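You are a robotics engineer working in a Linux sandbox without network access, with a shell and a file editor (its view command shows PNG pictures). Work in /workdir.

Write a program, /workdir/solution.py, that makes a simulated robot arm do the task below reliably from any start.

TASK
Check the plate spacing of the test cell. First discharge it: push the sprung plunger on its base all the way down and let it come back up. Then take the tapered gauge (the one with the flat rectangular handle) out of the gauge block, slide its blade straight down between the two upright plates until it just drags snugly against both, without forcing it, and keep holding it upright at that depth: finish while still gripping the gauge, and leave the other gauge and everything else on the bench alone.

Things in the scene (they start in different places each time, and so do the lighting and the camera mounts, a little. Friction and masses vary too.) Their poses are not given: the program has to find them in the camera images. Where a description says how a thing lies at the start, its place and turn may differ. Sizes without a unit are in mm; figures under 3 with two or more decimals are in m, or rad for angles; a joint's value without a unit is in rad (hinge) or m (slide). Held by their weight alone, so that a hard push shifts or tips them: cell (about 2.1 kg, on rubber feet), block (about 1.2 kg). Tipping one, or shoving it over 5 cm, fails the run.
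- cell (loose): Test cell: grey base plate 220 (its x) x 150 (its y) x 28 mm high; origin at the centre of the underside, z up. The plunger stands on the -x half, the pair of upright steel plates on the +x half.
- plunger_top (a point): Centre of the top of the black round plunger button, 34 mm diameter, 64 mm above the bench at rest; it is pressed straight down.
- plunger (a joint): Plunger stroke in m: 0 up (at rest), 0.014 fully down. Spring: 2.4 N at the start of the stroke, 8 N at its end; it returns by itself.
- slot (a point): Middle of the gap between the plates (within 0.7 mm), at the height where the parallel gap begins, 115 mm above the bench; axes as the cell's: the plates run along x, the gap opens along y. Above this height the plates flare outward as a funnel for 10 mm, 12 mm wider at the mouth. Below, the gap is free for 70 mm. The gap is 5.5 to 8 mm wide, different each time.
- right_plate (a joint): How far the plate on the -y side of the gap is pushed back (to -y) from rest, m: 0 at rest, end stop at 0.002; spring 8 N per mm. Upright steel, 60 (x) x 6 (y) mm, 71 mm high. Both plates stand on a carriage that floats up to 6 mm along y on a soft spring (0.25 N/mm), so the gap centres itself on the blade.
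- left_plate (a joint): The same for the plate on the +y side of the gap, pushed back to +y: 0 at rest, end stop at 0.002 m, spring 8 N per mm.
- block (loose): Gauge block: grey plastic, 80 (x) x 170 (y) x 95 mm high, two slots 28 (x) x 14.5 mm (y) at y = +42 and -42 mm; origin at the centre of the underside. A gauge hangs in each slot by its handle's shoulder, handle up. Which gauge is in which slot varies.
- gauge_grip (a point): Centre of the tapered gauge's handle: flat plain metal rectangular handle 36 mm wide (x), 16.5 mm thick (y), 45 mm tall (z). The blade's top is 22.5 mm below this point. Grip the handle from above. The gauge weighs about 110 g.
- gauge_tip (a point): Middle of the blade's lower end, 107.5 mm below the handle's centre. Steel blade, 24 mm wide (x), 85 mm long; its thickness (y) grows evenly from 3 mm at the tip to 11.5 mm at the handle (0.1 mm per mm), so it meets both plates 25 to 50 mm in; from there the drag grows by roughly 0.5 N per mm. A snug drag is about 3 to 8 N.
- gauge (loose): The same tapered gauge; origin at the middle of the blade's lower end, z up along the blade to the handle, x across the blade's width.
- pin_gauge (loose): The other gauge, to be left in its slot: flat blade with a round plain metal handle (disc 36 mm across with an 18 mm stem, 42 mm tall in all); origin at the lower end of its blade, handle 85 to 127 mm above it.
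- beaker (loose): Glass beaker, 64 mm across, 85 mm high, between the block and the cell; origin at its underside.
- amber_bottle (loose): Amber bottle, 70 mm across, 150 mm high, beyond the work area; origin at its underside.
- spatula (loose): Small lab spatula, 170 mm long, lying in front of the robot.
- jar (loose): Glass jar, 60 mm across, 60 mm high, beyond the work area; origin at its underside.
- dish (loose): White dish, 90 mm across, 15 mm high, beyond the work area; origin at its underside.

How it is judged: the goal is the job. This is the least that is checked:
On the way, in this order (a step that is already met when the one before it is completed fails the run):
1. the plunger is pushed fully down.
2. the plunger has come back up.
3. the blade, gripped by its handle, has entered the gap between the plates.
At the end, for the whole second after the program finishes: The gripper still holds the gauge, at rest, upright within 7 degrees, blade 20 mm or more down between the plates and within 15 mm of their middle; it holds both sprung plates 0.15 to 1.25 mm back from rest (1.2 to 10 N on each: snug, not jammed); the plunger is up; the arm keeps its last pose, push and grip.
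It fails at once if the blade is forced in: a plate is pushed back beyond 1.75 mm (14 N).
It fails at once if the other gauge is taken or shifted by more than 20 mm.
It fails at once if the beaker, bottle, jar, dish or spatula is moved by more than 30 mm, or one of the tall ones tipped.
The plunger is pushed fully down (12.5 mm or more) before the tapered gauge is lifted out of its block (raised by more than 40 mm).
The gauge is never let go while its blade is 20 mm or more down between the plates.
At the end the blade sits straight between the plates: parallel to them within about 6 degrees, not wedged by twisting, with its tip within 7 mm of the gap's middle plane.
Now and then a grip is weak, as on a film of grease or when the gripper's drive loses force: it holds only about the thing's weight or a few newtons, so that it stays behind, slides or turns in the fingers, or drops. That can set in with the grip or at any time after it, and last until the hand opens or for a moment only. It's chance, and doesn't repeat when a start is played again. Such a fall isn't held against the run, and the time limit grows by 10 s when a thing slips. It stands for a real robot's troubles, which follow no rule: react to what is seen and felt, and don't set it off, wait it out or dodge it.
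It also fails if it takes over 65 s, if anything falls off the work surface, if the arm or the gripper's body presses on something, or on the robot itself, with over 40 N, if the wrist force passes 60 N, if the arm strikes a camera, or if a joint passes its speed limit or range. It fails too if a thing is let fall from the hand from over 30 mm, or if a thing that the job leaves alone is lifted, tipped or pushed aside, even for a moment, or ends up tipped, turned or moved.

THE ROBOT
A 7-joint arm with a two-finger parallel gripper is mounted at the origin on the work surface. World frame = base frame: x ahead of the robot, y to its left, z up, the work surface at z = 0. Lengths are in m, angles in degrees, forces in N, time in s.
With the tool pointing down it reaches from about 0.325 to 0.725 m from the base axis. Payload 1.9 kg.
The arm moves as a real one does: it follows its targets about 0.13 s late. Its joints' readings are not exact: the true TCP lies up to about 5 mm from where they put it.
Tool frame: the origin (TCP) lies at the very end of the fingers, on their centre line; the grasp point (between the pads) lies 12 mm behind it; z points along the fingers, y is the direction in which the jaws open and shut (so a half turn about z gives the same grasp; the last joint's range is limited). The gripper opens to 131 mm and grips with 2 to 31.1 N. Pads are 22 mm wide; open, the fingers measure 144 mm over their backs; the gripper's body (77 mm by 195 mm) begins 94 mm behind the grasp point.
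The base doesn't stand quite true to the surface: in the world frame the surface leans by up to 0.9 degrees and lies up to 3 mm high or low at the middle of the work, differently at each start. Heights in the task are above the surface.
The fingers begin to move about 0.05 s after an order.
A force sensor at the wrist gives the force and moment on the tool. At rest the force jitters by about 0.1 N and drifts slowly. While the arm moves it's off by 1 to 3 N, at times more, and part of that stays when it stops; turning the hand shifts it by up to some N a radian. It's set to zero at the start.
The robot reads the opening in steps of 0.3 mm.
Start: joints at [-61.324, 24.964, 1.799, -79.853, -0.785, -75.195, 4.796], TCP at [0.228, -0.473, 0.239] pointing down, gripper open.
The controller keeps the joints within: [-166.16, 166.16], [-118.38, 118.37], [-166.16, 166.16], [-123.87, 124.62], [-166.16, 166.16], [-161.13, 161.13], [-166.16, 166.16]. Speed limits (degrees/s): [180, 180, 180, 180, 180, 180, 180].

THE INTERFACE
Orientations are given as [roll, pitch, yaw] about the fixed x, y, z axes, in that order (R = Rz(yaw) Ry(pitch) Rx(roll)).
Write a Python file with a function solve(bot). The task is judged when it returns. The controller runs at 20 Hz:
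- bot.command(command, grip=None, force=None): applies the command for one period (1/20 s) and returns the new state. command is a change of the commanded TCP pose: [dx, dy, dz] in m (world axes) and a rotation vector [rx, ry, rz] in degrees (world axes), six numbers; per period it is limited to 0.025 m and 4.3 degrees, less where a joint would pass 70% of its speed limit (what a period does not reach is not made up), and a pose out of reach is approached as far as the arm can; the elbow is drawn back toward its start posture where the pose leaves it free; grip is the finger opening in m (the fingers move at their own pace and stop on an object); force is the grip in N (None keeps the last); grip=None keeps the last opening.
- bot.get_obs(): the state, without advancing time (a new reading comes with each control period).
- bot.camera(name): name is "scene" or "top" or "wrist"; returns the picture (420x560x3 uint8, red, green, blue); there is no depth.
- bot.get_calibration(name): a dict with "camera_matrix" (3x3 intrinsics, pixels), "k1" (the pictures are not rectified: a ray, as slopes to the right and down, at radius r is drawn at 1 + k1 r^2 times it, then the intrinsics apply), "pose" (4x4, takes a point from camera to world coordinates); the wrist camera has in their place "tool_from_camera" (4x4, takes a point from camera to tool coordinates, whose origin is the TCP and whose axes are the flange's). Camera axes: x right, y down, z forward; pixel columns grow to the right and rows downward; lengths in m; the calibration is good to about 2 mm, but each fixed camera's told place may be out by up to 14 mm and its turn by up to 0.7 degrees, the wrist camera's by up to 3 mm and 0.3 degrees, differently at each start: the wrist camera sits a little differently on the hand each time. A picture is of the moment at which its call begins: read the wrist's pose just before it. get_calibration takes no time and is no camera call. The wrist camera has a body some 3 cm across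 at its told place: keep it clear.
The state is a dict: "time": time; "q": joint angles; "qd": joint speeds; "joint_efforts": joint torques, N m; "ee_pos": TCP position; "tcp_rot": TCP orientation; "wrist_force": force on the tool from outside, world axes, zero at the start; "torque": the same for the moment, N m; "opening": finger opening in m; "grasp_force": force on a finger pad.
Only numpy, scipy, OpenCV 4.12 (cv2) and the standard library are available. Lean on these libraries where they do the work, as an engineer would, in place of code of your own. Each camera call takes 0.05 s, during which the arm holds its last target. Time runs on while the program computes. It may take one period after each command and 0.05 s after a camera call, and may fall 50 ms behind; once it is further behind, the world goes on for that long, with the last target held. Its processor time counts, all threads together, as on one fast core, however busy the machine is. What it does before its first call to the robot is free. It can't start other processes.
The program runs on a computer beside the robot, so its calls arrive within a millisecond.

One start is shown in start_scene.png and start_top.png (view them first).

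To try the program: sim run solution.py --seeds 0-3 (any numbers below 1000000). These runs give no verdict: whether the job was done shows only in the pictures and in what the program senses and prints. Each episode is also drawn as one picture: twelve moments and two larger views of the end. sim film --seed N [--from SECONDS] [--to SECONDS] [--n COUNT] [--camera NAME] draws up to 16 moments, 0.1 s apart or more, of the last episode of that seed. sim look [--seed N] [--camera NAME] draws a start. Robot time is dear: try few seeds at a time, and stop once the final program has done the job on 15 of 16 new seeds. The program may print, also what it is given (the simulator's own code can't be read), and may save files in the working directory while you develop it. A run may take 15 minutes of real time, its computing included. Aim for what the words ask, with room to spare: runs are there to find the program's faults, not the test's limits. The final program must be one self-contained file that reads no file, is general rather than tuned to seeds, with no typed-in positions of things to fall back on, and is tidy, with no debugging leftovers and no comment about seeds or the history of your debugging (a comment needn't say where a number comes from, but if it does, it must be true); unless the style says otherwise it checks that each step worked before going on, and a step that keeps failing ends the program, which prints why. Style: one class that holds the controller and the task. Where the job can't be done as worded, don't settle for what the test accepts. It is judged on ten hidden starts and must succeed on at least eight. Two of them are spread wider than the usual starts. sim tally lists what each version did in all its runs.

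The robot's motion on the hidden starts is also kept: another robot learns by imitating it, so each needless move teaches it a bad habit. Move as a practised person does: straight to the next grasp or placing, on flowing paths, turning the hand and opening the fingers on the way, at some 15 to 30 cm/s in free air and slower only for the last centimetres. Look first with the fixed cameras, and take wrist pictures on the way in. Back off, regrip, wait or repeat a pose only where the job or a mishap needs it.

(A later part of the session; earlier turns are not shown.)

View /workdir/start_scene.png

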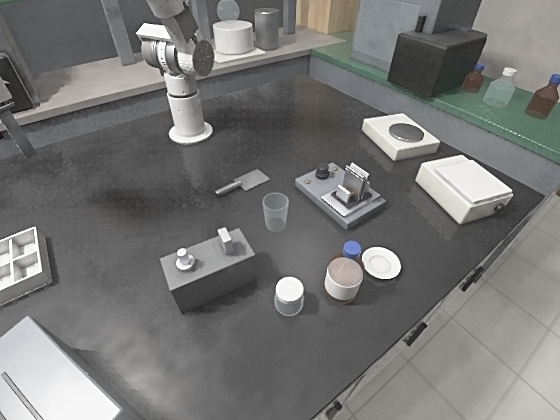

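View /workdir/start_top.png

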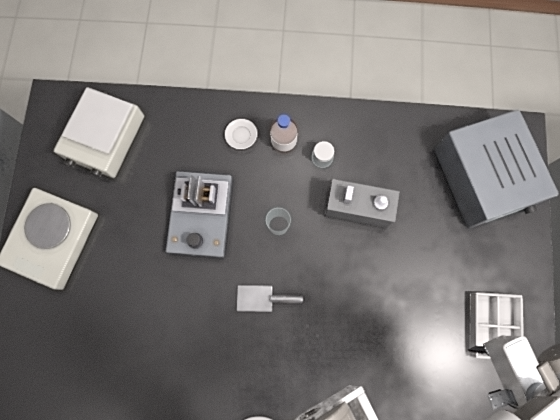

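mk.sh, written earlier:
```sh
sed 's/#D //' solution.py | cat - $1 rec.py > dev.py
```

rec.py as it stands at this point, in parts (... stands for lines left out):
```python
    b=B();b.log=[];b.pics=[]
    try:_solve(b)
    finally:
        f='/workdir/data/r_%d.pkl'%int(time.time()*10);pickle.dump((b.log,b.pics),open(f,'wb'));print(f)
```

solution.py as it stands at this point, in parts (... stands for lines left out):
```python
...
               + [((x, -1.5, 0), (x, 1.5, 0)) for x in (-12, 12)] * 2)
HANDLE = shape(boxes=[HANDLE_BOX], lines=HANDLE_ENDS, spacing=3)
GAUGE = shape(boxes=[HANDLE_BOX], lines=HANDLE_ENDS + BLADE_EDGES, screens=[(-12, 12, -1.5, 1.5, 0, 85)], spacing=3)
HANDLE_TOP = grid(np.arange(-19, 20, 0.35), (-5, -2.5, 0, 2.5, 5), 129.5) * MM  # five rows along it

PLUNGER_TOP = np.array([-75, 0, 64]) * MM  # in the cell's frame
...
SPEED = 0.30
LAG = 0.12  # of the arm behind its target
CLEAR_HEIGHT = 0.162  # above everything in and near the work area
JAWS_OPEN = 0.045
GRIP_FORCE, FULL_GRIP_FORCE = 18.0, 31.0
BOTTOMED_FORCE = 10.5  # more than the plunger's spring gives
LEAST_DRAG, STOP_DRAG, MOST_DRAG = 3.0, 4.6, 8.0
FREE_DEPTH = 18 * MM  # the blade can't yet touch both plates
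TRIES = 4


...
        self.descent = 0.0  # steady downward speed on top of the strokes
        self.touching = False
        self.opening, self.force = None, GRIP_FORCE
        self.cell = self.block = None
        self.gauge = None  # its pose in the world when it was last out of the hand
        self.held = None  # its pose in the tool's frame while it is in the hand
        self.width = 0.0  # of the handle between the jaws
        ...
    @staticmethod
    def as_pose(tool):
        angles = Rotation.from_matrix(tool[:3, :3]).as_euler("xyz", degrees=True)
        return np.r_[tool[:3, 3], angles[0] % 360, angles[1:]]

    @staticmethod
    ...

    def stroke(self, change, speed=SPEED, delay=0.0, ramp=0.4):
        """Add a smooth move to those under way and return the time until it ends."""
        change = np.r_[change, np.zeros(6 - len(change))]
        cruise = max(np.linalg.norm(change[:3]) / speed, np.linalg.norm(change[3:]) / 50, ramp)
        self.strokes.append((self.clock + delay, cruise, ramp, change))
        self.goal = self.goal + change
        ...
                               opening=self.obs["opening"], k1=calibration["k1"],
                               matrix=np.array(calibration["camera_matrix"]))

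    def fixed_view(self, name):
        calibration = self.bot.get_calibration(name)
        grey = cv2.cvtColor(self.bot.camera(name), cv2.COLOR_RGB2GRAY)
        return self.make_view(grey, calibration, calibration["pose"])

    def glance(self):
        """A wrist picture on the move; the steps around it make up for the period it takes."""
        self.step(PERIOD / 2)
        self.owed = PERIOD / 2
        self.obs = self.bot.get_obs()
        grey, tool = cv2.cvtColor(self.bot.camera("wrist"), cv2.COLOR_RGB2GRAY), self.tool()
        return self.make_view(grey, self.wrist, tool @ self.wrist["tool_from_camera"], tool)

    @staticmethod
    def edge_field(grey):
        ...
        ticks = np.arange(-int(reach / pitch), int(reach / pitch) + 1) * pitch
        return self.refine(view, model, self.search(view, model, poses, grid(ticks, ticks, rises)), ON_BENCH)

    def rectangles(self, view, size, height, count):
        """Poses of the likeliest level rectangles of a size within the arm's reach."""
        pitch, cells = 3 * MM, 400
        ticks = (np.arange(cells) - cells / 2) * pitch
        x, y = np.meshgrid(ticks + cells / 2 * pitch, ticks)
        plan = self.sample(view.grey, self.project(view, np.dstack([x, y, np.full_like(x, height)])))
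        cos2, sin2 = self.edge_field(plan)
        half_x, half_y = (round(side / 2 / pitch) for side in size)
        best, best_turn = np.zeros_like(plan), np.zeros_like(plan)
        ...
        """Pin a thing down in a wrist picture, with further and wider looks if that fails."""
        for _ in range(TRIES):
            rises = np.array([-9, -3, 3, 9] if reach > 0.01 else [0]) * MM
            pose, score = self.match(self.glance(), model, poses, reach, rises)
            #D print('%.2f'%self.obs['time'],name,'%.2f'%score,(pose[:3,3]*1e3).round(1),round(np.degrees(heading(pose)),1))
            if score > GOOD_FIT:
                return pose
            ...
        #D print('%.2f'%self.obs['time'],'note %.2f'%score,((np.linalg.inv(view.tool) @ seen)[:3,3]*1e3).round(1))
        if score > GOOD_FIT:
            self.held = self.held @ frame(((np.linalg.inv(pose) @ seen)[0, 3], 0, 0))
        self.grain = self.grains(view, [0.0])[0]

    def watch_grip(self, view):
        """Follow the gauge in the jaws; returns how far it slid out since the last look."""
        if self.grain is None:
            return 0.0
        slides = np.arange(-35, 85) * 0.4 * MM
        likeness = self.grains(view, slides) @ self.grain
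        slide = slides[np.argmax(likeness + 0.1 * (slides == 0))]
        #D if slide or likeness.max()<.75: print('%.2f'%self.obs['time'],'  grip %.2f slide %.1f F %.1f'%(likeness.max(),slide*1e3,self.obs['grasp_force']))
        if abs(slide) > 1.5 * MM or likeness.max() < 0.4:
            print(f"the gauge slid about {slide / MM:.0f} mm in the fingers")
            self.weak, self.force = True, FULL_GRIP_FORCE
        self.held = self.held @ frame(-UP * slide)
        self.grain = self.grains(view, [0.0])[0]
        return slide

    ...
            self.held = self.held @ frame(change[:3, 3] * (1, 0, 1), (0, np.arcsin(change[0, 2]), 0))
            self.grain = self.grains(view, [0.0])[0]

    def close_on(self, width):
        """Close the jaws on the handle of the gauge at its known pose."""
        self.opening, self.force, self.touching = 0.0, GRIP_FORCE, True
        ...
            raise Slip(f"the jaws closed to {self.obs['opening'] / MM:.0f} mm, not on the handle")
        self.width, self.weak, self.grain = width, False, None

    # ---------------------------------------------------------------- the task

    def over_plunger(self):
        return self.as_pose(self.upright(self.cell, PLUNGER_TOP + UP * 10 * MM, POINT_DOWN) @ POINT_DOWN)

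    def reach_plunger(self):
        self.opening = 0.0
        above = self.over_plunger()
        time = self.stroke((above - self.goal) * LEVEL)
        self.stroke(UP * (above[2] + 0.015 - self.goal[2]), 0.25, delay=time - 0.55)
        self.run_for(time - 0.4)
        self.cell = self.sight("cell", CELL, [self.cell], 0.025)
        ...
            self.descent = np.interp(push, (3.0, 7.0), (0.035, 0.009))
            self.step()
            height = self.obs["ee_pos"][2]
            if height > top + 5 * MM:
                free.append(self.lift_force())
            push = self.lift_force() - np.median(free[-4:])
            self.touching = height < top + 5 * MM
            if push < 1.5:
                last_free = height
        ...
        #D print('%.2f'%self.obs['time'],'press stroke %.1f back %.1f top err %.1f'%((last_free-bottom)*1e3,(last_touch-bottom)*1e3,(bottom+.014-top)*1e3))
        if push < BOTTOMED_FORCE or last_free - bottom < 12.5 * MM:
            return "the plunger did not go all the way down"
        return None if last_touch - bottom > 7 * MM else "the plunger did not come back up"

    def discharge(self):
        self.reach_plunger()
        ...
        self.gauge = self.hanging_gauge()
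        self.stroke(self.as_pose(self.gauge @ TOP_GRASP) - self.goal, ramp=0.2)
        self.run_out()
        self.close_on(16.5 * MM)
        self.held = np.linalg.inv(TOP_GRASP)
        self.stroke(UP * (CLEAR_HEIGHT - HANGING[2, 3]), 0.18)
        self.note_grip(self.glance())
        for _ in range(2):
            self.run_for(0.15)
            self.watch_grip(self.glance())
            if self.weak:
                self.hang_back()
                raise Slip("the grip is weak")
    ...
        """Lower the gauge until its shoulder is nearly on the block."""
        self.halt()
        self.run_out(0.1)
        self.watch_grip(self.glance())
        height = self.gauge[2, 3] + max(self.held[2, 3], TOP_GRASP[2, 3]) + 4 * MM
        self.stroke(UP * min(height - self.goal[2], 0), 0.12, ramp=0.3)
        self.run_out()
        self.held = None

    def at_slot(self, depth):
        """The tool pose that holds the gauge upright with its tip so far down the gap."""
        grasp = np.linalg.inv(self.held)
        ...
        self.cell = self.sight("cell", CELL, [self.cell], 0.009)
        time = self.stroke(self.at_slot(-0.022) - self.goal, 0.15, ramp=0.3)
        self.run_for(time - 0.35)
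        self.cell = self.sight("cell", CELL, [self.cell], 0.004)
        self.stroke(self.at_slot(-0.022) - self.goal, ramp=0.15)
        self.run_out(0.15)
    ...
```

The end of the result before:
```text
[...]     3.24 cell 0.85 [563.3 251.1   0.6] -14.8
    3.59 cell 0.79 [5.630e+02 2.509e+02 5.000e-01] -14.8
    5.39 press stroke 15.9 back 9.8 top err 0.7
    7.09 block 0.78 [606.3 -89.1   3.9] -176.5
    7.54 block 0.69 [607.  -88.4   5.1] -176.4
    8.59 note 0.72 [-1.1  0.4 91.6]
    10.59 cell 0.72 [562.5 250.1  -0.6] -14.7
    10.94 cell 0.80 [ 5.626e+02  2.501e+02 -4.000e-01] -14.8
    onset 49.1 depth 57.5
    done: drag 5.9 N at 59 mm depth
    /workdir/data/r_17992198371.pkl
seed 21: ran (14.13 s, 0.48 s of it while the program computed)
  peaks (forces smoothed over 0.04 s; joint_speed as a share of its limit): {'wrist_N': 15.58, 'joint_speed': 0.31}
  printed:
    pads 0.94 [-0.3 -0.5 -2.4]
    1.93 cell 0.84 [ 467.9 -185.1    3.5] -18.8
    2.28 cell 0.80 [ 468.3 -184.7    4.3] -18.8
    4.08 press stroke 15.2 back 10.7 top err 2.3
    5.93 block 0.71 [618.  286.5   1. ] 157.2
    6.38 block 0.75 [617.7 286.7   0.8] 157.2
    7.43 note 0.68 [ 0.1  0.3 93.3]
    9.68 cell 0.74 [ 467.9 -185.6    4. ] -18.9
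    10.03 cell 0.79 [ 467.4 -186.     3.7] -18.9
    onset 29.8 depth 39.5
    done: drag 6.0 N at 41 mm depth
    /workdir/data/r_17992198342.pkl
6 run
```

```bash
cd /workdir; mv data/r_* old/; cat > ed.py <<'E'
s=open('solution.py').read()
def rep(a,b):
    global s
    assert s.count(a)==1,(s.count(a),a)
    s=s.replace(a,b)
def between(a,b,new):
    global s
    i=s.index(a);j=s.index(b,i);s=s[:i]+new+s[j:]
def save(): open('solution.py','w').write(s)
E
python3 - <<'E'
from ed import *
rep("PLUNGER_TOP + UP * 10 * MM","PLUNGER_TOP + UP * 15 * MM")
rep("above[2] + 0.015","above[2] + 0.012")
rep("if height > top + 5 * MM","if height > top + 8 * MM")
rep("height < top + 5 * MM","height < top + 8 * MM")
rep('''        return None if last_touch - bottom > 7 * MM else "the plunger did not come back up"
''','''        if last_touch - bottom < 7 * MM:
            return "the plunger did not come back up"
        # The touch also tells how far out the wrist camera's heights are.
        error = np.clip(bottom + PLUNGER_STROKE - top, -8 * MM, 8 * MM)
        self.wrist["tool_from_camera"] = frame(-UP * error) @ self.wrist["tool_from_camera"]
        self.cell = frame(UP * error) @ self.cell
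        return None
''')
rep("SLOT = np","PLUNGER_STROKE = 14 * MM\nSLOT = np")
between("        slide = slides[np.argmax","        self.held = self.held @ frame(-UP * slide)",'''        moved = likeness.max() > max(0.5, likeness[slides == 0][0] + 0.1)
        slide = slides[likeness.argmax()] if moved else 0.0
        #D if slide or likeness.max()<.6: print('%.2f'%self.obs['time'],'  grip %.2f slide %.1f F %.1f'%(likeness.max(),slide*1e3,self.obs['grasp_force']))
        if abs(slide) > 1.5 * MM:
            print(f"the gauge slid {slide / MM:.0f} mm in the fingers")
            self.weak, self.force = True, FULL_GRIP_FORCE
        elif likeness.max() < 0.5:
            self.weak = True
''')
rep("CELL, [self.cell], 0.004)","CELL, [self.cell], 0.006)")
save()
E
cat > fault.py <<'E'

_solve0=solve
def solve(bot):
    import os
    plan=open('/workdir/plan.txt').read().split('\n')
    k=0
    while True:
        try: os.mkdir('/workdir/lock/%d'%k);break
        except FileExistsError:k+=1
    kind,delay,dur=plan[k%len([p for p in plan if p])].split();delay=float(delay);dur=float(dur);print('FAULT',kind,delay,dur)
    class B:
        t0=None;over=False
        def __getattr__(s,n):return getattr(bot,n)
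        def command(s,c,grip=None,force=None):
            o=bot.get_obs()
            if s.t0 is None and o['grasp_force']>12 and .014<o['opening']<.019:s.t0=o['time']
            if s.t0 is not None and grip:s.over=True
            if s.t0 is not None and not s.over and 0<=o['time']-s.t0-delay<dur:
                if kind=='open':grip=.0175
                else:force=2
            return bot.command(c,grip=grip,force=force)
    _solve0(B())
E
cat > ft.sh <<'E'
rm -rf lock; mkdir lock; printf "$2" > plan.txt; sh mk.sh fault.py; sim run dev.py --seeds $1 | grep -v "drawn\|pads\|peaks_"
E
sh ft.sh 30-35 'open 1.0 .25\nopen 1.3 .25\nopen 1.5 .25\nopen 1.7 .25\nopen 1.9 .25\nopen 1.4 .25\n'; python3 -c "
import cv2,numpy as np,pickle,glob
T=[]
for f in sorted(glob.glob('data/r_*')):
    l,p=pickle.load(open(f,'rb'));T.append(np.hstack([p[i][3][...,::-1] for i in (-3,-2,-1)]))
cv2.imwrite('m.png',np.vstack(T))"
```

View /workdir/m.png

```text
seed 30: ran (12.43 s, 0.33 s of it while the program computed)
  peaks (forces smoothed over 0.04 s; joint_speed as a share of its limit): {'wrist_N': 13.43, 'joint_speed': 0.32}
  printed:
    FAULT open 1.7 0.25
    2.03 cell 0.69 [ 581.8 -121.1    0.7] 3.9
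    2.38 cell 0.79 [ 581.3 -121.3   -4.1] 4.3
    4.13 press stroke 15.4 back 10.2 top err 5.7
    5.73 block 0.72 [607.1 291.6   4.3] 155.9
    6.18 block 0.79 [606.5 289.2   3.9] 156.1
    7.23 note 0.74 [-3.5  0.6 95.1]
    8.93   grip 0.56 slide 0.0 F 18.0
    9.13   grip 0.26 slide 0.0 F 0.0
    refit 0.20/0.11 [-7.000e-03 -0.000e+00 -1.000e-03  3.500e-02  3.097e+00 -6.000e-03]
    the gauge left the fingers at 9.3 s
    stopped: the gauge fell
    /workdir/data/r_17992199112.pkl
seed 31: ran (13.17 s, 0.37 s of it while the program computed)
  peaks (forces smoothed over 0.04 s; joint_speed as a share of its limit): {'wrist_N': 14.74, 'joint_speed': 0.24}
  printed:
    FAULT open 1.3 0.25
    2.97 cell 0.86 [572.3 181.1   1.5] -1.2
    3.32 cell 0.84 [572.  181.6   1.4] -1.4
    5.22 press stroke 14.6 back 9.9 top err 2.3
    6.97 block 0.76 [ 593.1 -268.9    5.4] -15.3
    7.42 block 0.70 [ 593.6 -269.     5.2] -14.8
    8.47 note 0.64 [-4.2 -0.7 95.1]
    the gauge left the fingers at 10.1 s
    stopped: the gauge fell
    /workdir/data/r_17992199054.pkl
seed 32: ran (14.05 s, 0.45 s of it while the program computed)
  peaks (forces smoothed over 0.04 s; joint_speed as a share of its limit): {'wrist_N': 15.65, 'joint_speed': 0.25}
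  printed:
    FAULT open 1.5 0.25
    3.40 cell 0.71 [574.8 271.6   2. ] -8.2
    3.75 cell 0.81 [573.4 266.3  -1. ] -8.3
    5.60 press stroke 15.8 back 9.4 top err 4.4
    7.70 block 0.57 [ 535.  -222.5    9.6] -172.4
    8.15 block 0.79 [ 535.1 -223.5    8.5] -172.3
    9.15 note 0.80 [-1.8  0.5 95.1]
    10.85   grip 0.37 slide 0.0 F 0.0
    the gauge left the fingers at 10.9 s
    stopped: the gauge fell
    /workdir/data/r_17992199112.pkl
seed 33: ran (12.61 s, 0.36 s of it while the program computed)
  peaks (forces smoothed over 0.04 s; joint_speed as a share of its limit): {'wrist_N': 15.46, 'joint_speed': 0.28}
  printed:
    FAULT open 1.0 0.25
    2.81 cell 0.81 [462.9 165.8  -1.7] -11.5
    3.16 cell 0.81 [462.3 164.2  -3.7] -11.5
    4.91 press stroke 15.0 back 10.9 top err 5.7
    6.71 block 0.79 [ 600.9 -173.9    6.2] 168.4
    7.16 block 0.66 [ 599.3 -172.4    5.8] 168.5
    8.21 note 0.62 [-0.7  0.7 95.3]
    9.31   grip 0.28 slide 0.0 F 0.0
    the gauge left the fingers at 9.5 s
    stopped: the gauge fell
    /workdir/data/r_17992199054.pkl
seed 34: ran (12.98 s, 0.33 s of it while the program computed)
  peaks (forces smoothed over 0.04 s; joint_speed as a share of its limit): {'wrist_N': 13.54, 'joint_speed': 0.66}
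  printed:
    FAULT open 1.9 0.25
    1.98 cell 0.80 [ 623.3 -235.5   -4.8] 7.0
    2.33 cell 0.86 [ 623.4 -235.2   -4.1] 7.0
    4.28 press stroke 15.0 back 9.5 top err 2.8
    6.13 block 0.78 [511.4 261.6   2.8] -173.9
    6.58 block 0.84 [511.4 262.6   3.5] -174.0
    7.63 note 0.73 [-3.1  0.5 91.1]
    the gauge left the fingers at 9.9 s
    stopped: the gauge fell
    /workdir/data/r_17992199304.pkl
seed 35: ran (13.17 s, 0.38 s of it while the program computed)
  peaks (forces smoothed over 0.04 s; joint_speed as a share of its limit): {'wrist_N': 14.8, 'joint_speed': 0.25}
  printed:
    FAULT open 1.4 0.25
    2.83 cell 0.82 [5.455e+02 1.880e+02 2.000e-01] 20.8
    3.17 cell 0.85 [ 5.456e+02  1.879e+02 -3.000e-01] 20.6
    4.97 press stroke 13.9 back 10.3 top err 4.4
    6.78 block 0.73 [ 574.3 -217.8    3.9] -176.3
    7.22 block 0.74 [ 573.7 -217.8    3.8] -176.3
    8.28 note 0.71 [ 0.5  0.5 92.8]
    9.97   grip 0.19 slide 0.0 F 0.0
    the gauge left the fingers at 10.1 s
    stopped: the gauge fell
    /workdir/data/r_17992199311.pkl
6 run
```

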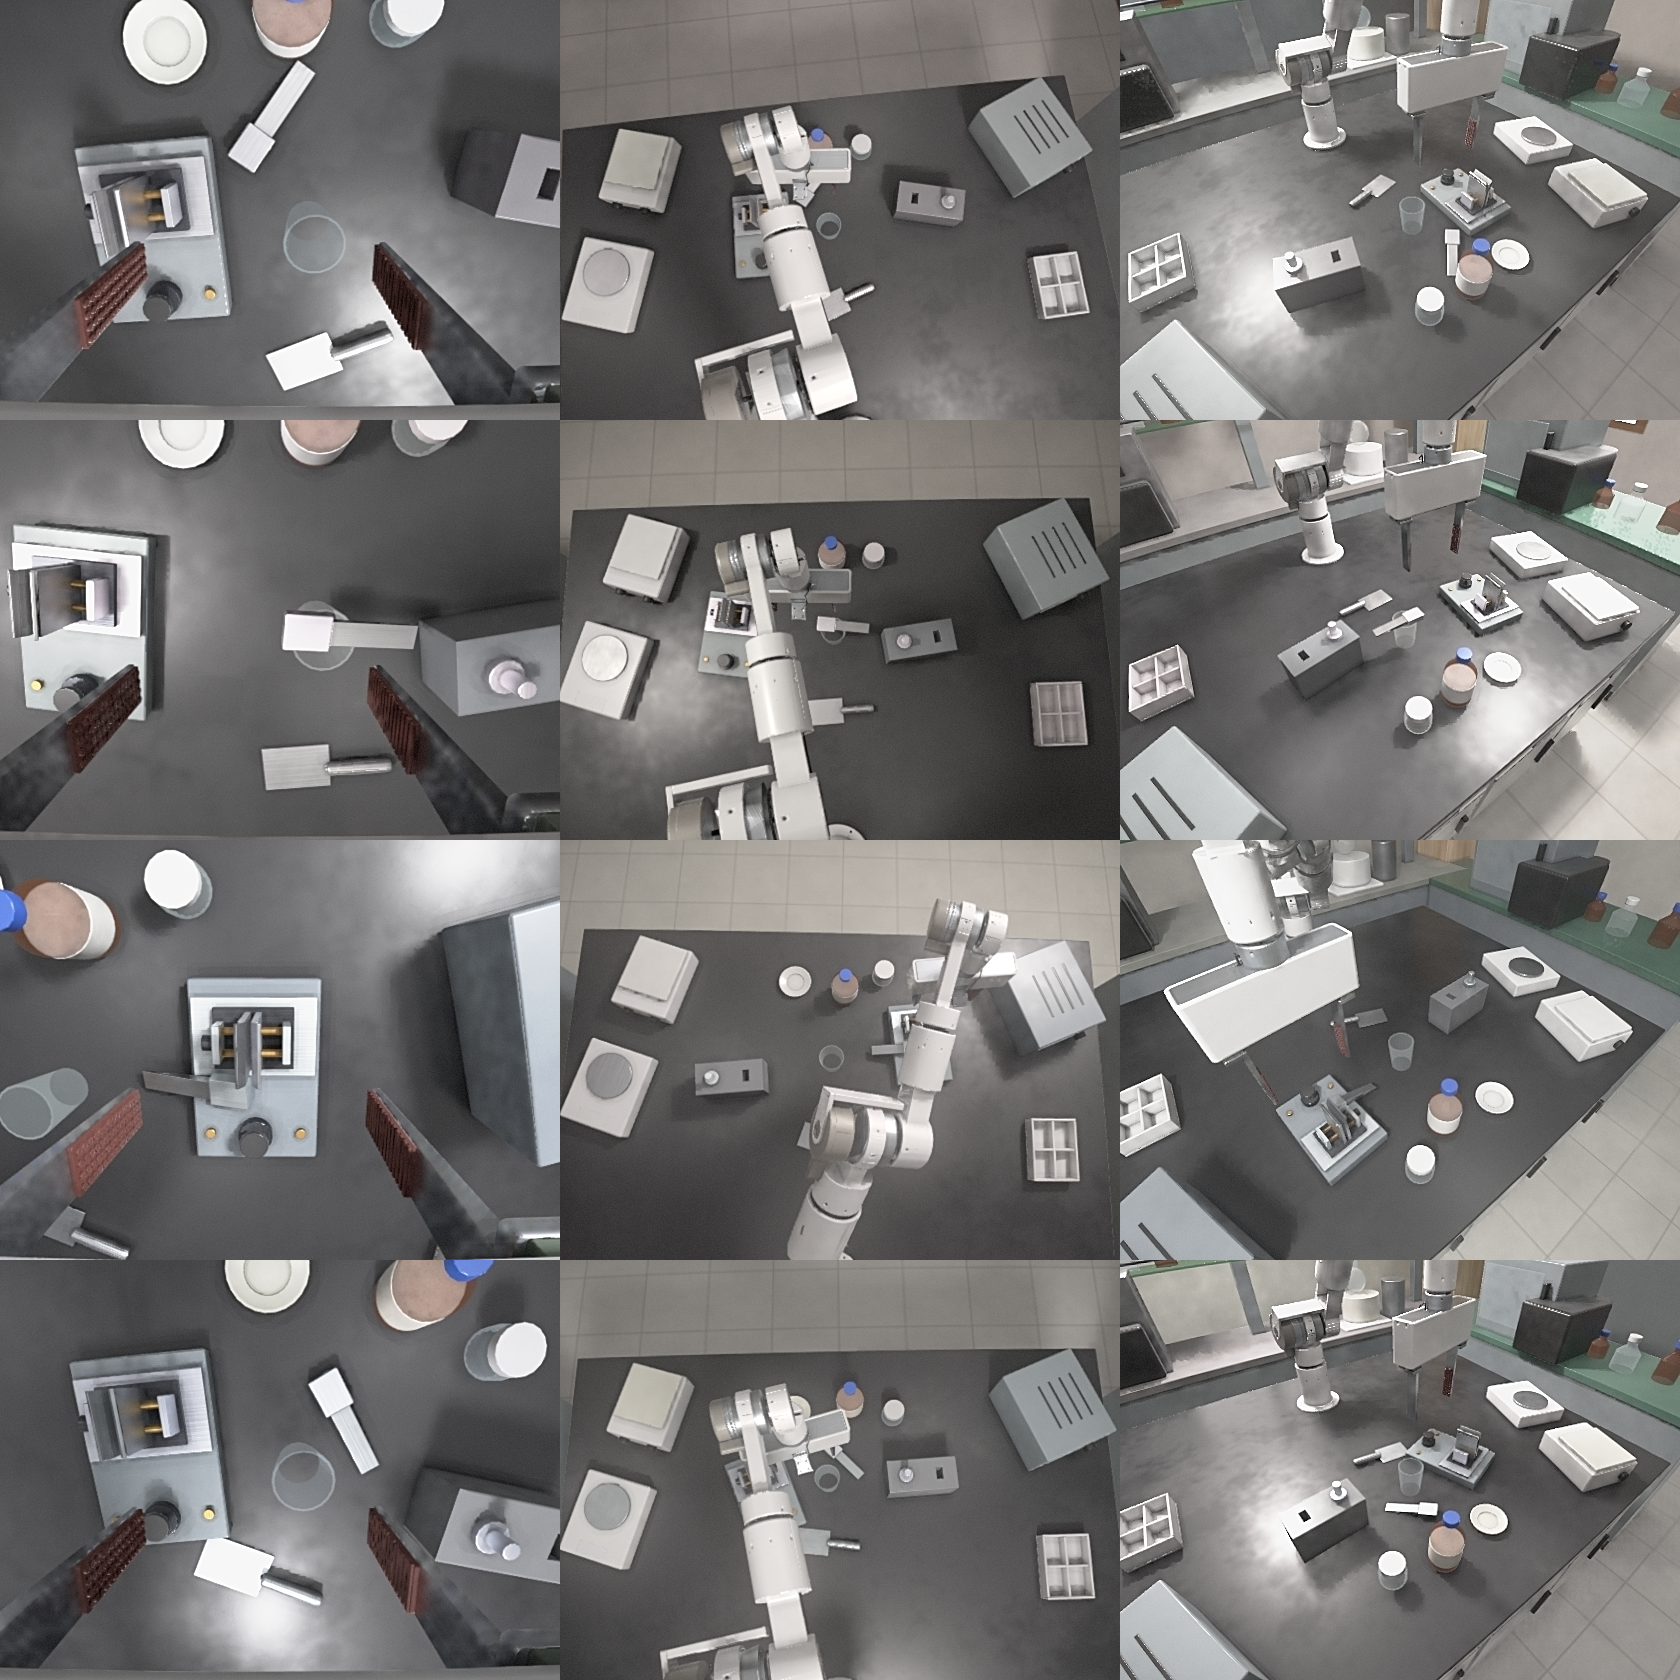

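```bash
cd /workdir; mkdir -p drops; mv data/r_* drops/; sed -i "s/'\/workdir\/data\/r_%d.pkl'%int(time.time()\*10)/'\/workdir\/data\/r_%d_%d.pkl'%(int(time.time()*10),len(b.log))/" rec.py; python3 - <<'E'
from ed import *
rep("HANDLE_TOP = grid",'''# The gauge lying on the bench, tip toward -y, and its own frame in that one.
LYING = shape(boxes=[(-18, 18, 0, 45, 0, 16.5)], spacing=3,
              lines=[((x, -85, 9.75), (x, 0, 14)) for x in (-12, 12)] + [((-12, -85, 9.75), (12, -85, 9.75))])
LAID_DOWN = frame(np.array([0, -85, 8.25]) * MM, (-np.pi / 2, 0, 0))
# Points spread over the fingers, the body and the camera, in the tool's frame.
HAND = MM * np.vstack([grid((-11, 11), (-36, 36), np.arange(-100, 1, 10)),
                       grid(np.linspace(-39, 39, 5), np.linspace(-98, 98, 11), (-106, -130, -160)),
                       grid((55, 85), (-5, 25), (-165, -195))])
HANDLE_TOP = grid''')
rep("LEAST_DRAG, STOP_DRAG, MOST_DRAG = 3.0, 4.6, 8.0","LEAST_DRAG, STOP_DRAG, MOST_DRAG = 3.0, 4.5, 8.0\nWEAK_GRIP_DRAG = 2.0  # still presses on both plates, if a slipping grip can push no harder")
rep("        self.cell = self.block = None\n","        self.cell = self.block = self.bottle = None\n")
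rep('''        return self.make_view(grey, self.wrist, tool @ self.wrist["tool_from_camera"], tool)
''','''        view = self.make_view(grey, self.wrist, tool @ self.wrist["tool_from_camera"], tool)
        if self.held is not None and self.grain is not None:
            self.watch_grip(view)
        return view
''')
between('        """Follow the gauge in the jaws','        slides = np','        """Follow the gauge as it slides in the jaws."""\n')
rep("        self.grain = self.grains(view, [0.0])[0]\n        return slide\n","        self.grain = self.grains(view, [0.0])[0]\n")
between("    def fixed_view","    def glance",'''    def fixed_view(self, name):
        calibration, image = self.bot.get_calibration(name), self.bot.camera(name)
        view = self.make_view(cv2.cvtColor(image, cv2.COLOR_RGB2GRAY), calibration, calibration["pose"])
        view.image = image
        return view

''')
between("        pitch, cells = 3","        cos2, sin2 =",'''        x, y, plan = self.plan(view, view.grey, height)
        cells, pitch = len(x), x[0, 1] - x[0, 0]
''')
rep("    def rectangles(",'''    def plan(self, view, image, height):
        """The image drawn onto a level grid in front of the robot: x, y and value of each cell."""
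        ticks = np.arange(400) * 3 * MM
        x, y = np.meshgrid(ticks, ticks - ticks.mean())
        return x, y, self.sample(image, self.project(view, np.dstack([x, y, np.full_like(x, height)])))

    def rectangles(''')
between("    def close_on","    # ---------------------------------------------------------------- the task",'''    def close_on(self, grasp, width):
        """Close the jaws on the handle, the tool being at the grasp pose in the gauge's frame."""
        self.opening, self.force, self.touching = 0.0, GRIP_FORCE, True
        for _ in range(20):
            before = self.obs["opening"]
            self.step()
            if before < width + 3 * MM and before - self.obs["opening"] < 0.5 * MM:
                break
        self.touching = False
        if abs(self.obs["opening"] - width) > 2.5 * MM:
            raise Slip(f"the jaws closed to {self.obs['opening'] / MM:.0f} mm, not on the handle")
        self.held, self.width, self.weak, self.grain = np.linalg.inv(grasp), width, False, None

''')
rep("        self.close_on(16.5 * MM)\n        self.held = np.linalg.inv(TOP_GRASP)\n","        self.close_on(TOP_GRASP, 16.5 * MM)\n")
rep("            self.watch_grip(self.glance())\n            if self.weak:","            self.glance()\n            if self.weak:")
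rep("        self.watch_grip(self.glance())\n        height","        self.glance()\n        height")
between("    def at_slot","\n\ndef solve",'''    def at_slot(self, depth, aside=0.0):
        """The tool pose that holds the gauge upright with its tip so far down the gap."""
        grasp, point = np.linalg.inv(self.held), SLOT + (0, aside, -depth)
        place = self.upright(self.cell, point, grasp)
        if abs(grasp[1, 2]) > 0.5:  # held from the side: keep the wrist on the side nearer the robot
            place = max(place, place @ HALF_TURN, key=lambda gauge: (gauge @ grasp)[:2, 2] @ gauge[:2, 3])
        return self.as_pose(place @ grasp)

    def depth(self):
        return apply(self.cell, SLOT)[2] - (self.tool() @ self.held)[2, 3]

    def carry(self):
        """Go over to the gap, keeping the tip above everything should the gauge slide."""
        self.stroke((self.at_slot(0) - self.goal) * LEVEL, delay=0.1)
        while self.time_left() > 0.5:
            self.run_for(min(0.5, self.time_left() - 0.5))
            before = self.held[2, 3]
            self.glance()
            if self.held[2, 3] > before + MM:
                self.stroke(UP * (self.held[2, 3] - before), ramp=0.15)

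    def line_up(self, aside):
        """Bring the tip just above the funnel."""
        if self.weak and self.grain is not None:
            self.refit_grip(self.glance())
        self.cell = self.sight("cell", CELL, [self.cell], 0.012)
        time = self.stroke(self.at_slot(ABOVE_FUNNEL, aside) - self.goal, 0.15, ramp=0.3)
        self.run_for(time - 0.35)
        self.cell = self.sight("cell", CELL, [self.cell], 0.006)
        self.stroke(self.at_slot(ABOVE_FUNNEL, aside) - self.goal, ramp=0.15)
        self.run_out(0.15)

    def enter(self):
        """Pass the funnel; returns the wrist force of the free blade, or None if it is blocked."""
        forces = [self.lift_force()]
        self.descent = 0.04
        while self.depth() < FREE_DEPTH:
            self.step()
            forces.append(self.lift_force())
            if len(forces) > 4 and min(forces[-2:]) - np.median(forces) > 3.5:
                return None
        return np.percentile(forces[-10:], 40)

    def seat(self, free):
        """Slide down until the blade drags snugly; returns the drag reached."""
        self.touching = True
        floor = apply(self.cell, SLOT)[2] + FINGER_ROOM
        drags, onset, longest, next_look = [0.0] * 3, self.depth(), self.held[2, 3], self.clock
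        while self.goal[2] > floor and self.depth() < DEEPEST and self.held[2, 3] > longest - 8 * MM:
            drag = np.mean(drags[-3:])
            if drag < 1.2:
                onset = self.depth()
            if drag > STOP_DRAG or (drag > LEAST_DRAG and self.depth() > onset + 13 * MM):
                break
            self.descent = np.interp(drag, (0.7, 3.5), (0.022, 0.010))
            if self.clock > next_look:
                self.glance()
                longest, next_look = max(longest, self.held[2, 3]), self.clock + 0.5
            else:
                self.step()
            drags.append(self.lift_force() - free)
        self.descent = 0.0
        #D print('onset',round(onset*1e3,1),'depth',round(self.depth()*1e3,1))
        for _ in range(8):
            self.step()
            drags.append(self.lift_force() - free)
        return np.convolve(drags[-12:], np.ones(4) / 4, "valid").max()

    def withdraw(self):
        """Draw the blade straight up out of the gap."""
        self.descent, self.touching = 0.0, False
        self.glance()
        self.stroke(UP * (self.at_slot(ABOVE_FUNNEL - 0.01)[2] - self.goal[2]), 0.12, ramp=0.3)
        self.run_out()

    def insert(self):
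        aside = 0.0
        for attempt in range(TRIES):
            self.line_up(aside)
            free = self.enter()
            if free is None:
                trouble = "the blade is blocked at the funnel"
                aside = 5 * MM * (-1) ** attempt
            else:
                drag = self.seat(free)
                if (WEAK_GRIP_DRAG if self.weak else LEAST_DRAG) <= drag <= MOST_DRAG:
                    print(f"holding the gauge {self.depth() / MM:.0f} mm down the gap, drag {drag:.1f} N")
                    return
                trouble = f"a drag of {drag:.1f} N is not snug"
            print(trouble)
            self.withdraw()
        raise Failure(trouble)

    # ---------------------------------------------------------------- after a slip

    def recover(self):
        """Look where the gauge has ended up and take it from there."""
        self.halt()
        self.opening, self.touching = JAWS_OPEN, False
        self.run_for(0.2)
        hanging = self.hanging_gauge()
        standing = self.upright(self.cell, SLOT - UP * 0.045, TOP_GRASP)
        if np.linalg.norm((self.gauge - hanging)[:2, 3]) < 0.02 and self.handle_near(hanging, 4, 3) is not None:
            return self.take_from_block()
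        self.stroke(UP * max(LOOKOUT_HEIGHT - self.goal[2], 0), 0.2)
        self.run_out(0.3)
        if np.linalg.norm((self.gauge - standing)[:2, 3]) < 0.04:
            self.stroke((self.as_pose(standing @ TOP_GRASP) - self.goal) * LEVEL)
            self.run_out()
            gauge = self.handle_near(standing, 20, 27)
            if gauge is not None:
                return self.take_from_gap(gauge)
        return self.take_from_bench(self.find_lying())

    def handle_near(self, pose, along, up):
        """The upright gauge within so many mm of a pose along its x and z, if it is there."""
        view = self.glance()
        shifts = grid(np.arange(-along, along, 0.7), (-1.5, 0, 1.5), np.arange(-up, up, 1.5)) * MM @ pose[:3, :3].T
        pose, score = self.refine(view, HANDLE, self.search(view, HANDLE, [pose], shifts), IN_JAWS, (2, 2))
        #D print('%.2f'%self.obs['time'],'handle %.2f'%score,(pose[:3,3]*1e3).round(1))
        return frame(pose[:3, 3], UP * heading(pose)) if score > GOOD_FIT else None

    def take_from_gap(self, gauge):
        self.gauge = gauge
        grip = self.as_pose(gauge @ TOP_GRASP)
        grip[2] = max(grip[2], apply(self.cell, SLOT)[2] + FINGER_ROOM + 4 * MM)
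        self.stroke(grip - self.goal, 0.12)
        self.run_out()
        self.close_on(np.linalg.inv(gauge) @ self.tool(), 16.5 * MM)
        self.note_grip(self.glance())
        self.withdraw()
        self.refit_grip(self.glance())

    def find_lying(self):
        """Look for the gauge on the bench, first from here and then over the way it was carried."""
        self.opening = 0.13
        ends = np.array([self.block[:2, 3], self.cell[:2, 3]])
        for spot in (self.gauge[:2, 3], ends.mean(0), *ends):
            facing = np.degrees(np.arctan2(spot[1], spot[0]))
            self.stroke(np.r_[spot, LOOKOUT_HEIGHT, 180, 0, facing] - self.goal)
            self.run_out()
            view = self.glance()
            level = frame(UP * (self.block[2, 3] + self.cell[2, 3]) / 2)
            guesses = [level @ blade @ turn @ frame((0, 42.5 * MM, 0))
                       for blade in self.rectangles(view, (0.024, 0.085), 0.012, 8) for turn in (np.eye(4), HALF_TURN)]
            pose, score = max((self.match(view, LYING, [guess], 0.012) for guess in guesses), key=lambda fit: fit[1])
            #D print('%.2f'%self.obs['time'],'lying %.2f'%score,(pose[:3,3]*1e3).round(1),np.degrees(heading(pose)).round(),level[2,3])
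            if score > 0.55 and abs(pose[2, 3] - level[2, 3]) < 0.012:
                return pose
        raise Failure("the gauge fell, and is not to be seen lying flat on the bench")

    def hand_is_clear(self, tool):
        """Whether the hand, from the tool pose straight up, stays off the cell, block and bottle."""
        points = apply(tool, HAND)
        for model, pose in ((CELL, self.cell), (BLOCK, self.block)):
            local = apply(np.linalg.inv(pose), points)[:, None]
            if ((local[..., :2] > model.solids[:, 0, :2] - 5 * MM).all(2) & (local < model.solids[:, 1] + 5 * MM).all(2)).any():
                return False
        x, y, blueness = self.plan(self.top, cv2.subtract(self.top.image[..., 2], self.top.image[..., 0]), 0.145)
        cap = (blueness > 60) & (np.hypot(x, y) < 1.0)
        low = points[points[:, 2] < CLEAR_HEIGHT, :2]
        return not cap.any() or np.linalg.norm(low - (np.median(x[cap]), np.median(y[cap])), axis=1).min() > 0.05

    def take_from_bench(self, lying):
        """Grip the lying handle across its width, leaning toward its end so that it can be stood up."""
        to_tip = -lying[:2, 1] @ lying[:2, 3] / np.linalg.norm(lying[:2, 3])
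        side = 1 if to_tip > -0.7 else -1  # the camera goes on top unless the last joint can't turn so far
        for lean in np.radians((25, 15, 35, 45)):
            spot = frame((0, 19 * MM, 2.5 * MM + 11 * MM * np.sin(lean)), (-lean, 0, 0))
            grasp = spot @ frame(rotvec=-UP * side * np.pi / 2) @ POINT_DOWN
            if self.hand_is_clear(lying @ grasp):
                break
        else:
            raise Failure("the gauge fell where the hand can't reach it without hitting something")
        self.opening = 0.056
        self.stroke((self.as_pose(lying @ grasp) - self.goal) * LEVEL)
        self.run_out(0.3)
        for height, reach, speed in ((0.07, 0.012, 0.2), (0.025, 0.006, 0.1)):
            self.stroke(self.as_pose(frame(UP * height) @ lying @ grasp) - self.goal, speed)
            self.run_out(0.15)
            lying = self.sight("gauge", LYING, [lying], reach)
        self.gauge = lying @ LAID_DOWN
        self.stroke(self.as_pose(lying @ grasp) - self.goal, 0.04, ramp=0.25)
        free = self.lift_force()
        while self.strokes:
            self.step()
            if self.lift_force() - free > 5:
                self.halt(0.05)
                self.stroke(UP * (self.obs["ee_pos"][2] + MM - self.goal[2]), ramp=0.1)
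                self.run_out()
        self.close_on(np.linalg.inv(self.gauge) @ self.tool(), 36 * MM)
        self.force = FULL_GRIP_FORCE
        self.stroke(UP * (max(self.at_slot(0)[2] + 0.05, LOOKOUT_HEIGHT) - self.goal[2]), 0.2)
        self.run_out(0.4)

    def run(self):
        self.calibrate_wrist()
        self.top = self.fixed_view("top")
        views = [self.top, self.fixed_view("scene")]
        self.cell = self.locate("cell", views, CELL, (0.22, 0.15), 0.028)
        self.block = self.locate("block", views, BLOCK, (0.08, 0.17), 0.095)
        self.discharge()
        self.reach_block()
        take = self.take_from_block
        for _ in range(TRIES):
            try:
                take()
                self.carry()
                self.insert()
                return
            except Slip as slip:
                print(slip)
                take = self.recover
        self.halt()
        self.run_out()
        raise Failure("the gauge keeps slipping")
''')
rep("        self.cell = self.block = self.bottle = None\n","        self.cell = self.block = None  # their poses in the world\n        self.top = None  # the top camera's view of the start\n")
rep("FREE_DEPTH = 18 * MM  # the blade can't yet touch both plates\n","""ABOVE_FUNNEL, FREE_DEPTH, DEEPEST = -22 * MM, 14 * MM, 66 * MM  # depths of the tip in the gap
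FINGER_ROOM = 16 * MM  # least height of the fingertips above the slot
""")
rep("JAWS_OPEN =","LOOKOUT_HEIGHT = 0.245  # of the tool, when it looks for a lost gauge\nJAWS_OPEN =")
rep('''        return np.r_[tool[:3, 3], angles[0] % 360, angles[1:]]''','''        facing = np.degrees(np.arctan2(tool[1, 3], tool[0, 3]))
        return np.r_[tool[:3, 3], angles[0] % 360, angles[1], facing + (angles[2] - facing + 180) % 360 - 180]''')
rep('''        change = np.r_[change, np.zeros(6 - len(change))]
''','''        change = np.r_[change, np.zeros(6 - len(change))]
''')
save()
E
sh ft.sh 36-39 'open 0.0 .9\nopen 0.3 .25\nopen 3.0 .25\nforce 1.0 20\n'
```

```bash
cd /workdir; sh ft.sh 31 'open 1.3 .25\n';  sh ft.sh 35 'open 1.4 .25\n'
```

```text
seed 36: ran (16.42 s, 0.38 s of it while the program computed)
  peaks (forces smoothed over 0.04 s; joint_speed as a share of its limit): {'wrist_N': 12.78, 'joint_speed': 0.37}
  printed:
    FAULT open 0.0 0.9
    1.82 cell 0.83 [ 5.243e+02 -1.848e+02 -5.000e-01] -4.3
    2.17 cell 0.79 [ 524.2 -184.8    0.6] -4.4
    4.03 press stroke 15.8 back 10.7 top err 4.6
    5.83 block 0.77 [676.4 234.4   5.3] -179.7
    6.28 block 0.78 [675.9 234.6   5.5] -179.7
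    7.33 note 0.62 [-4.1 -0.2 93.2]
    7.58   grip 0.94 slide 5.2 F 0.1
    the gauge slid 5 mm in the fingers
    7.83   grip 0.77 slide 32.8 F 0.0
    the gauge slid 33 mm in the fingers
    the gauge left the fingers
    8.53 handle 0.65 [675.  192.4  13.4]
    8.88 block 0.76 [675.6 234.6   5.5] -179.7
    9.72 note 0.74 [-1.2  0.5 97.4]
    11.72 cell 0.73 [ 524.  -185.5    3. ] -4.3
    12.07 cell 0.78 [ 523.9 -185.6    3.8] -4.4
    onset 36.1 depth 44.7
    holding the gauge 46 mm down the gap, drag 5.5 N
    /workdir/data/r_17992200759_272.pkl
seed 37: ran (16.07 s, 0.37 s of it while the program computed)
  peaks (forces smoothed over 0.04 s; joint_speed as a share of its limit): {'wrist_N': 12.27, 'joint_speed': 0.25}
  printed:
    FAULT force 1.0 20.0
    2.72 cell 0.84 [595.6 106.1  -6.2] 9.2
    3.07 cell 0.85 [595.2 105.9  -5.6] 9.2
    4.87 press stroke 15.5 back 10.5 top err 5.2
    6.47 block 0.69 [ 468.  -248.9    8. ] 166.3
    6.92 block 0.69 [ 467.4 -249.9    7.3] 166.5
    7.92 note 0.79 [-2.7  0.  95.6]
    refit 0.75/0.75 [ 0.00000e+00 -0.00000e+00 -3.00000e-03  3.59968e+02 -2.89000e-01
     -1.90000e-02]
    10.22 cell 0.80 [595.1 104.9  -1.5] 9.2
    10.57 cell 0.85 [594.7 104.9  -1.8] 9.2
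    13.72   grip 0.93 slide -4.0 F 2.0
    the gauge slid -4 mm in the fingers
    14.32   grip 0.96 slide -6.0 F 2.0
    the gauge slid -6 mm in the fingers
    onset 45.1 depth 52.0
    holding the gauge 54 mm down the gap, drag 3.7 N
    /workdir/data/r_17992200767_267.pkl
seed 38: ran (20.36 s, 0.31 s of it while the program computed)
  peaks (forces smoothed over 0.04 s; joint_speed as a share of its limit): {'wrist_N': 25.91, 'joint_speed': 0.35}
  printed:
    FAULT open 3.0 0.25
    1.96 cell 0.80 [ 456.4 -316.9    1.9] 6.2
    2.31 cell 0.84 [ 456.6 -316.9    2.2] 6.1
    4.26 press stroke 15.1 back 10.5 top err 2.0
    6.06 block 0.74 [651.3  74.3   3.1] 154.7
    6.51 block 0.81 [651.6  74.    5. ] 155.1
    7.56 note 0.73 [-2.9  0.7 96.7]
    9.51 cell 0.74 [ 456.2 -317.     3.8] 6.0
    9.86 cell 0.79 [ 456.2 -317.2    3.7] 6.1
    the gauge left the fingers
    12.51 handle 0.73 [ 502.7 -312.2   71.5]
    13.96 note 0.78 [-1.   0.9 92.2]
    refit 0.50/0.51 [ 3.00000e-03 -0.00000e+00 -2.00000e-03  3.59994e+02 -2.45500e+00
      1.60000e-02]
    15.71 cell 0.81 [ 456.2 -317.3    3.8] 6.1
    16.06 cell 0.81 [ 456.1 -317.2    3.6] 6.1
    onset 36.4 depth 43.0
    holding the gauge 45 mm down the gap, drag 6.1 N
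    /workdir/data/r_17992200864_350.pkl
seed 39: ran (19.58 s, 0.28 s of it while the program computed)
  peaks (forces smoothed over 0.04 s; joint_speed as a share of its limit): {'wrist_N': 14.89, 'joint_speed': 0.23}
  printed:
    FAULT open 0.3 0.25
    3.48 cell 0.87 [535.  368.9   4.8] -8.8
    3.83 cell 0.76 [535.  368.9   4.7] -8.8
    5.78 press stroke 15.7 back 9.3 top err 2.6
    7.88 block 0.77 [ 590.5 -180.7    3.4] -4.0
    8.33 block 0.78 [ 591.9 -181.     4.1] -4.0
    9.38 note 0.75 [-1.6  0.1 96.2]
    9.88   grip 0.31 slide 0.0 F 0.0
    the gauge left the fingers
    10.33 handle 0.67 [ 595.8 -140.6    9.8]
    10.68 block 0.75 [ 592.5 -181.     4.3] -4.1
    11.88 note 0.79 [-0.1  0.4 95.4]
    14.23 cell 0.66 [534.3 367.8   6.7] -8.7
    14.58 cell 0.79 [534.6 367.9   7.1] -8.8
    onset 51.1 depth 59.4
    holding the gauge 61 mm down the gap, drag 5.3 N
    /workdir/data/r_17992200844_336.pkl
4 run
```

```text
seed 31: ran (24.56 s, 0.51 s of it while the program computed)
  peaks (forces smoothed over 0.04 s; joint_speed as a share of its limit): {'wrist_N': 16.04, 'joint_speed': 0.34}
  printed:
    FAULT open 1.3 0.25
    2.98 cell 0.85 [572.3 181.1   1.5] -1.3
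    3.33 cell 0.83 [572.  181.6   1.5] -1.4
    5.28 press stroke 14.7 back 9.6 top err 2.2
    7.03 block 0.76 [ 593.  -268.9    5.4] -15.3
    7.47 block 0.71 [ 593.6 -269.     5.3] -14.8
    8.53 note 0.63 [-3.8 -0.7 95.3]
    the gauge left the fingers
    11.72 lying 0.84 [629.3  51.2   3.7] -1.0 0.004490413198116614
    15.01 gauge 0.92 [ 6.294e+02  5.490e+01 -2.000e-01] -1.8
    15.86 gauge 0.90 [6.293e+02 5.510e+01 5.000e-01] -1.7
    20.36 cell 0.82 [570.4 178.6   1.3] -1.3
    20.71 cell 0.96 [5.704e+02 1.782e+02 4.000e-01] -1.0
    onset 25.0 depth 32.7
    holding the gauge 35 mm down the gap, drag 6.2 N
    /workdir/data/r_17992201382_433.pkl
1 run
seed 35: stopped at 25.22 s: the arm or the gripper's body pressed on something with over 40 N (25.22 s, 0.5 s of it while the program computed)
  peaks (forces smoothed over 0.04 s; joint_speed as a share of its limit): {'wrist_N': 41.72, 'joint_speed': 0.71}
  printed:
    FAULT open 1.4 0.25
    2.77 cell 0.82 [5.455e+02 1.880e+02 1.000e-01] 20.8
    3.12 cell 0.85 [ 5.456e+02  1.879e+02 -3.000e-01] 20.6
    4.97 press stroke 15.8 back 10.2 top err 4.4
    6.77 block 0.73 [ 574.3 -217.8    4. ] -176.4
    7.22 block 0.74 [ 573.7 -217.8    3.8] -176.3
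    8.27 note 0.71 [ 0.5  0.5 92.9]
    the gauge left the fingers
    11.52 lying 0.83 [674.7   7.5   2.1] -20.0 0.003953567210340299
    15.25 gauge 0.93 [674.9   9.9  -5.3] -19.8
    16.10 gauge 0.79 [674.9   9.9  -3.8] -19.8
    23.45 cell 0.81 [541.5 189.9   2.5] 21.3
    23.80 cell 0.84 [541.  189.9   2. ] 21.2
    /workdir/data/r_17992201910_469.pkl
1 run
```

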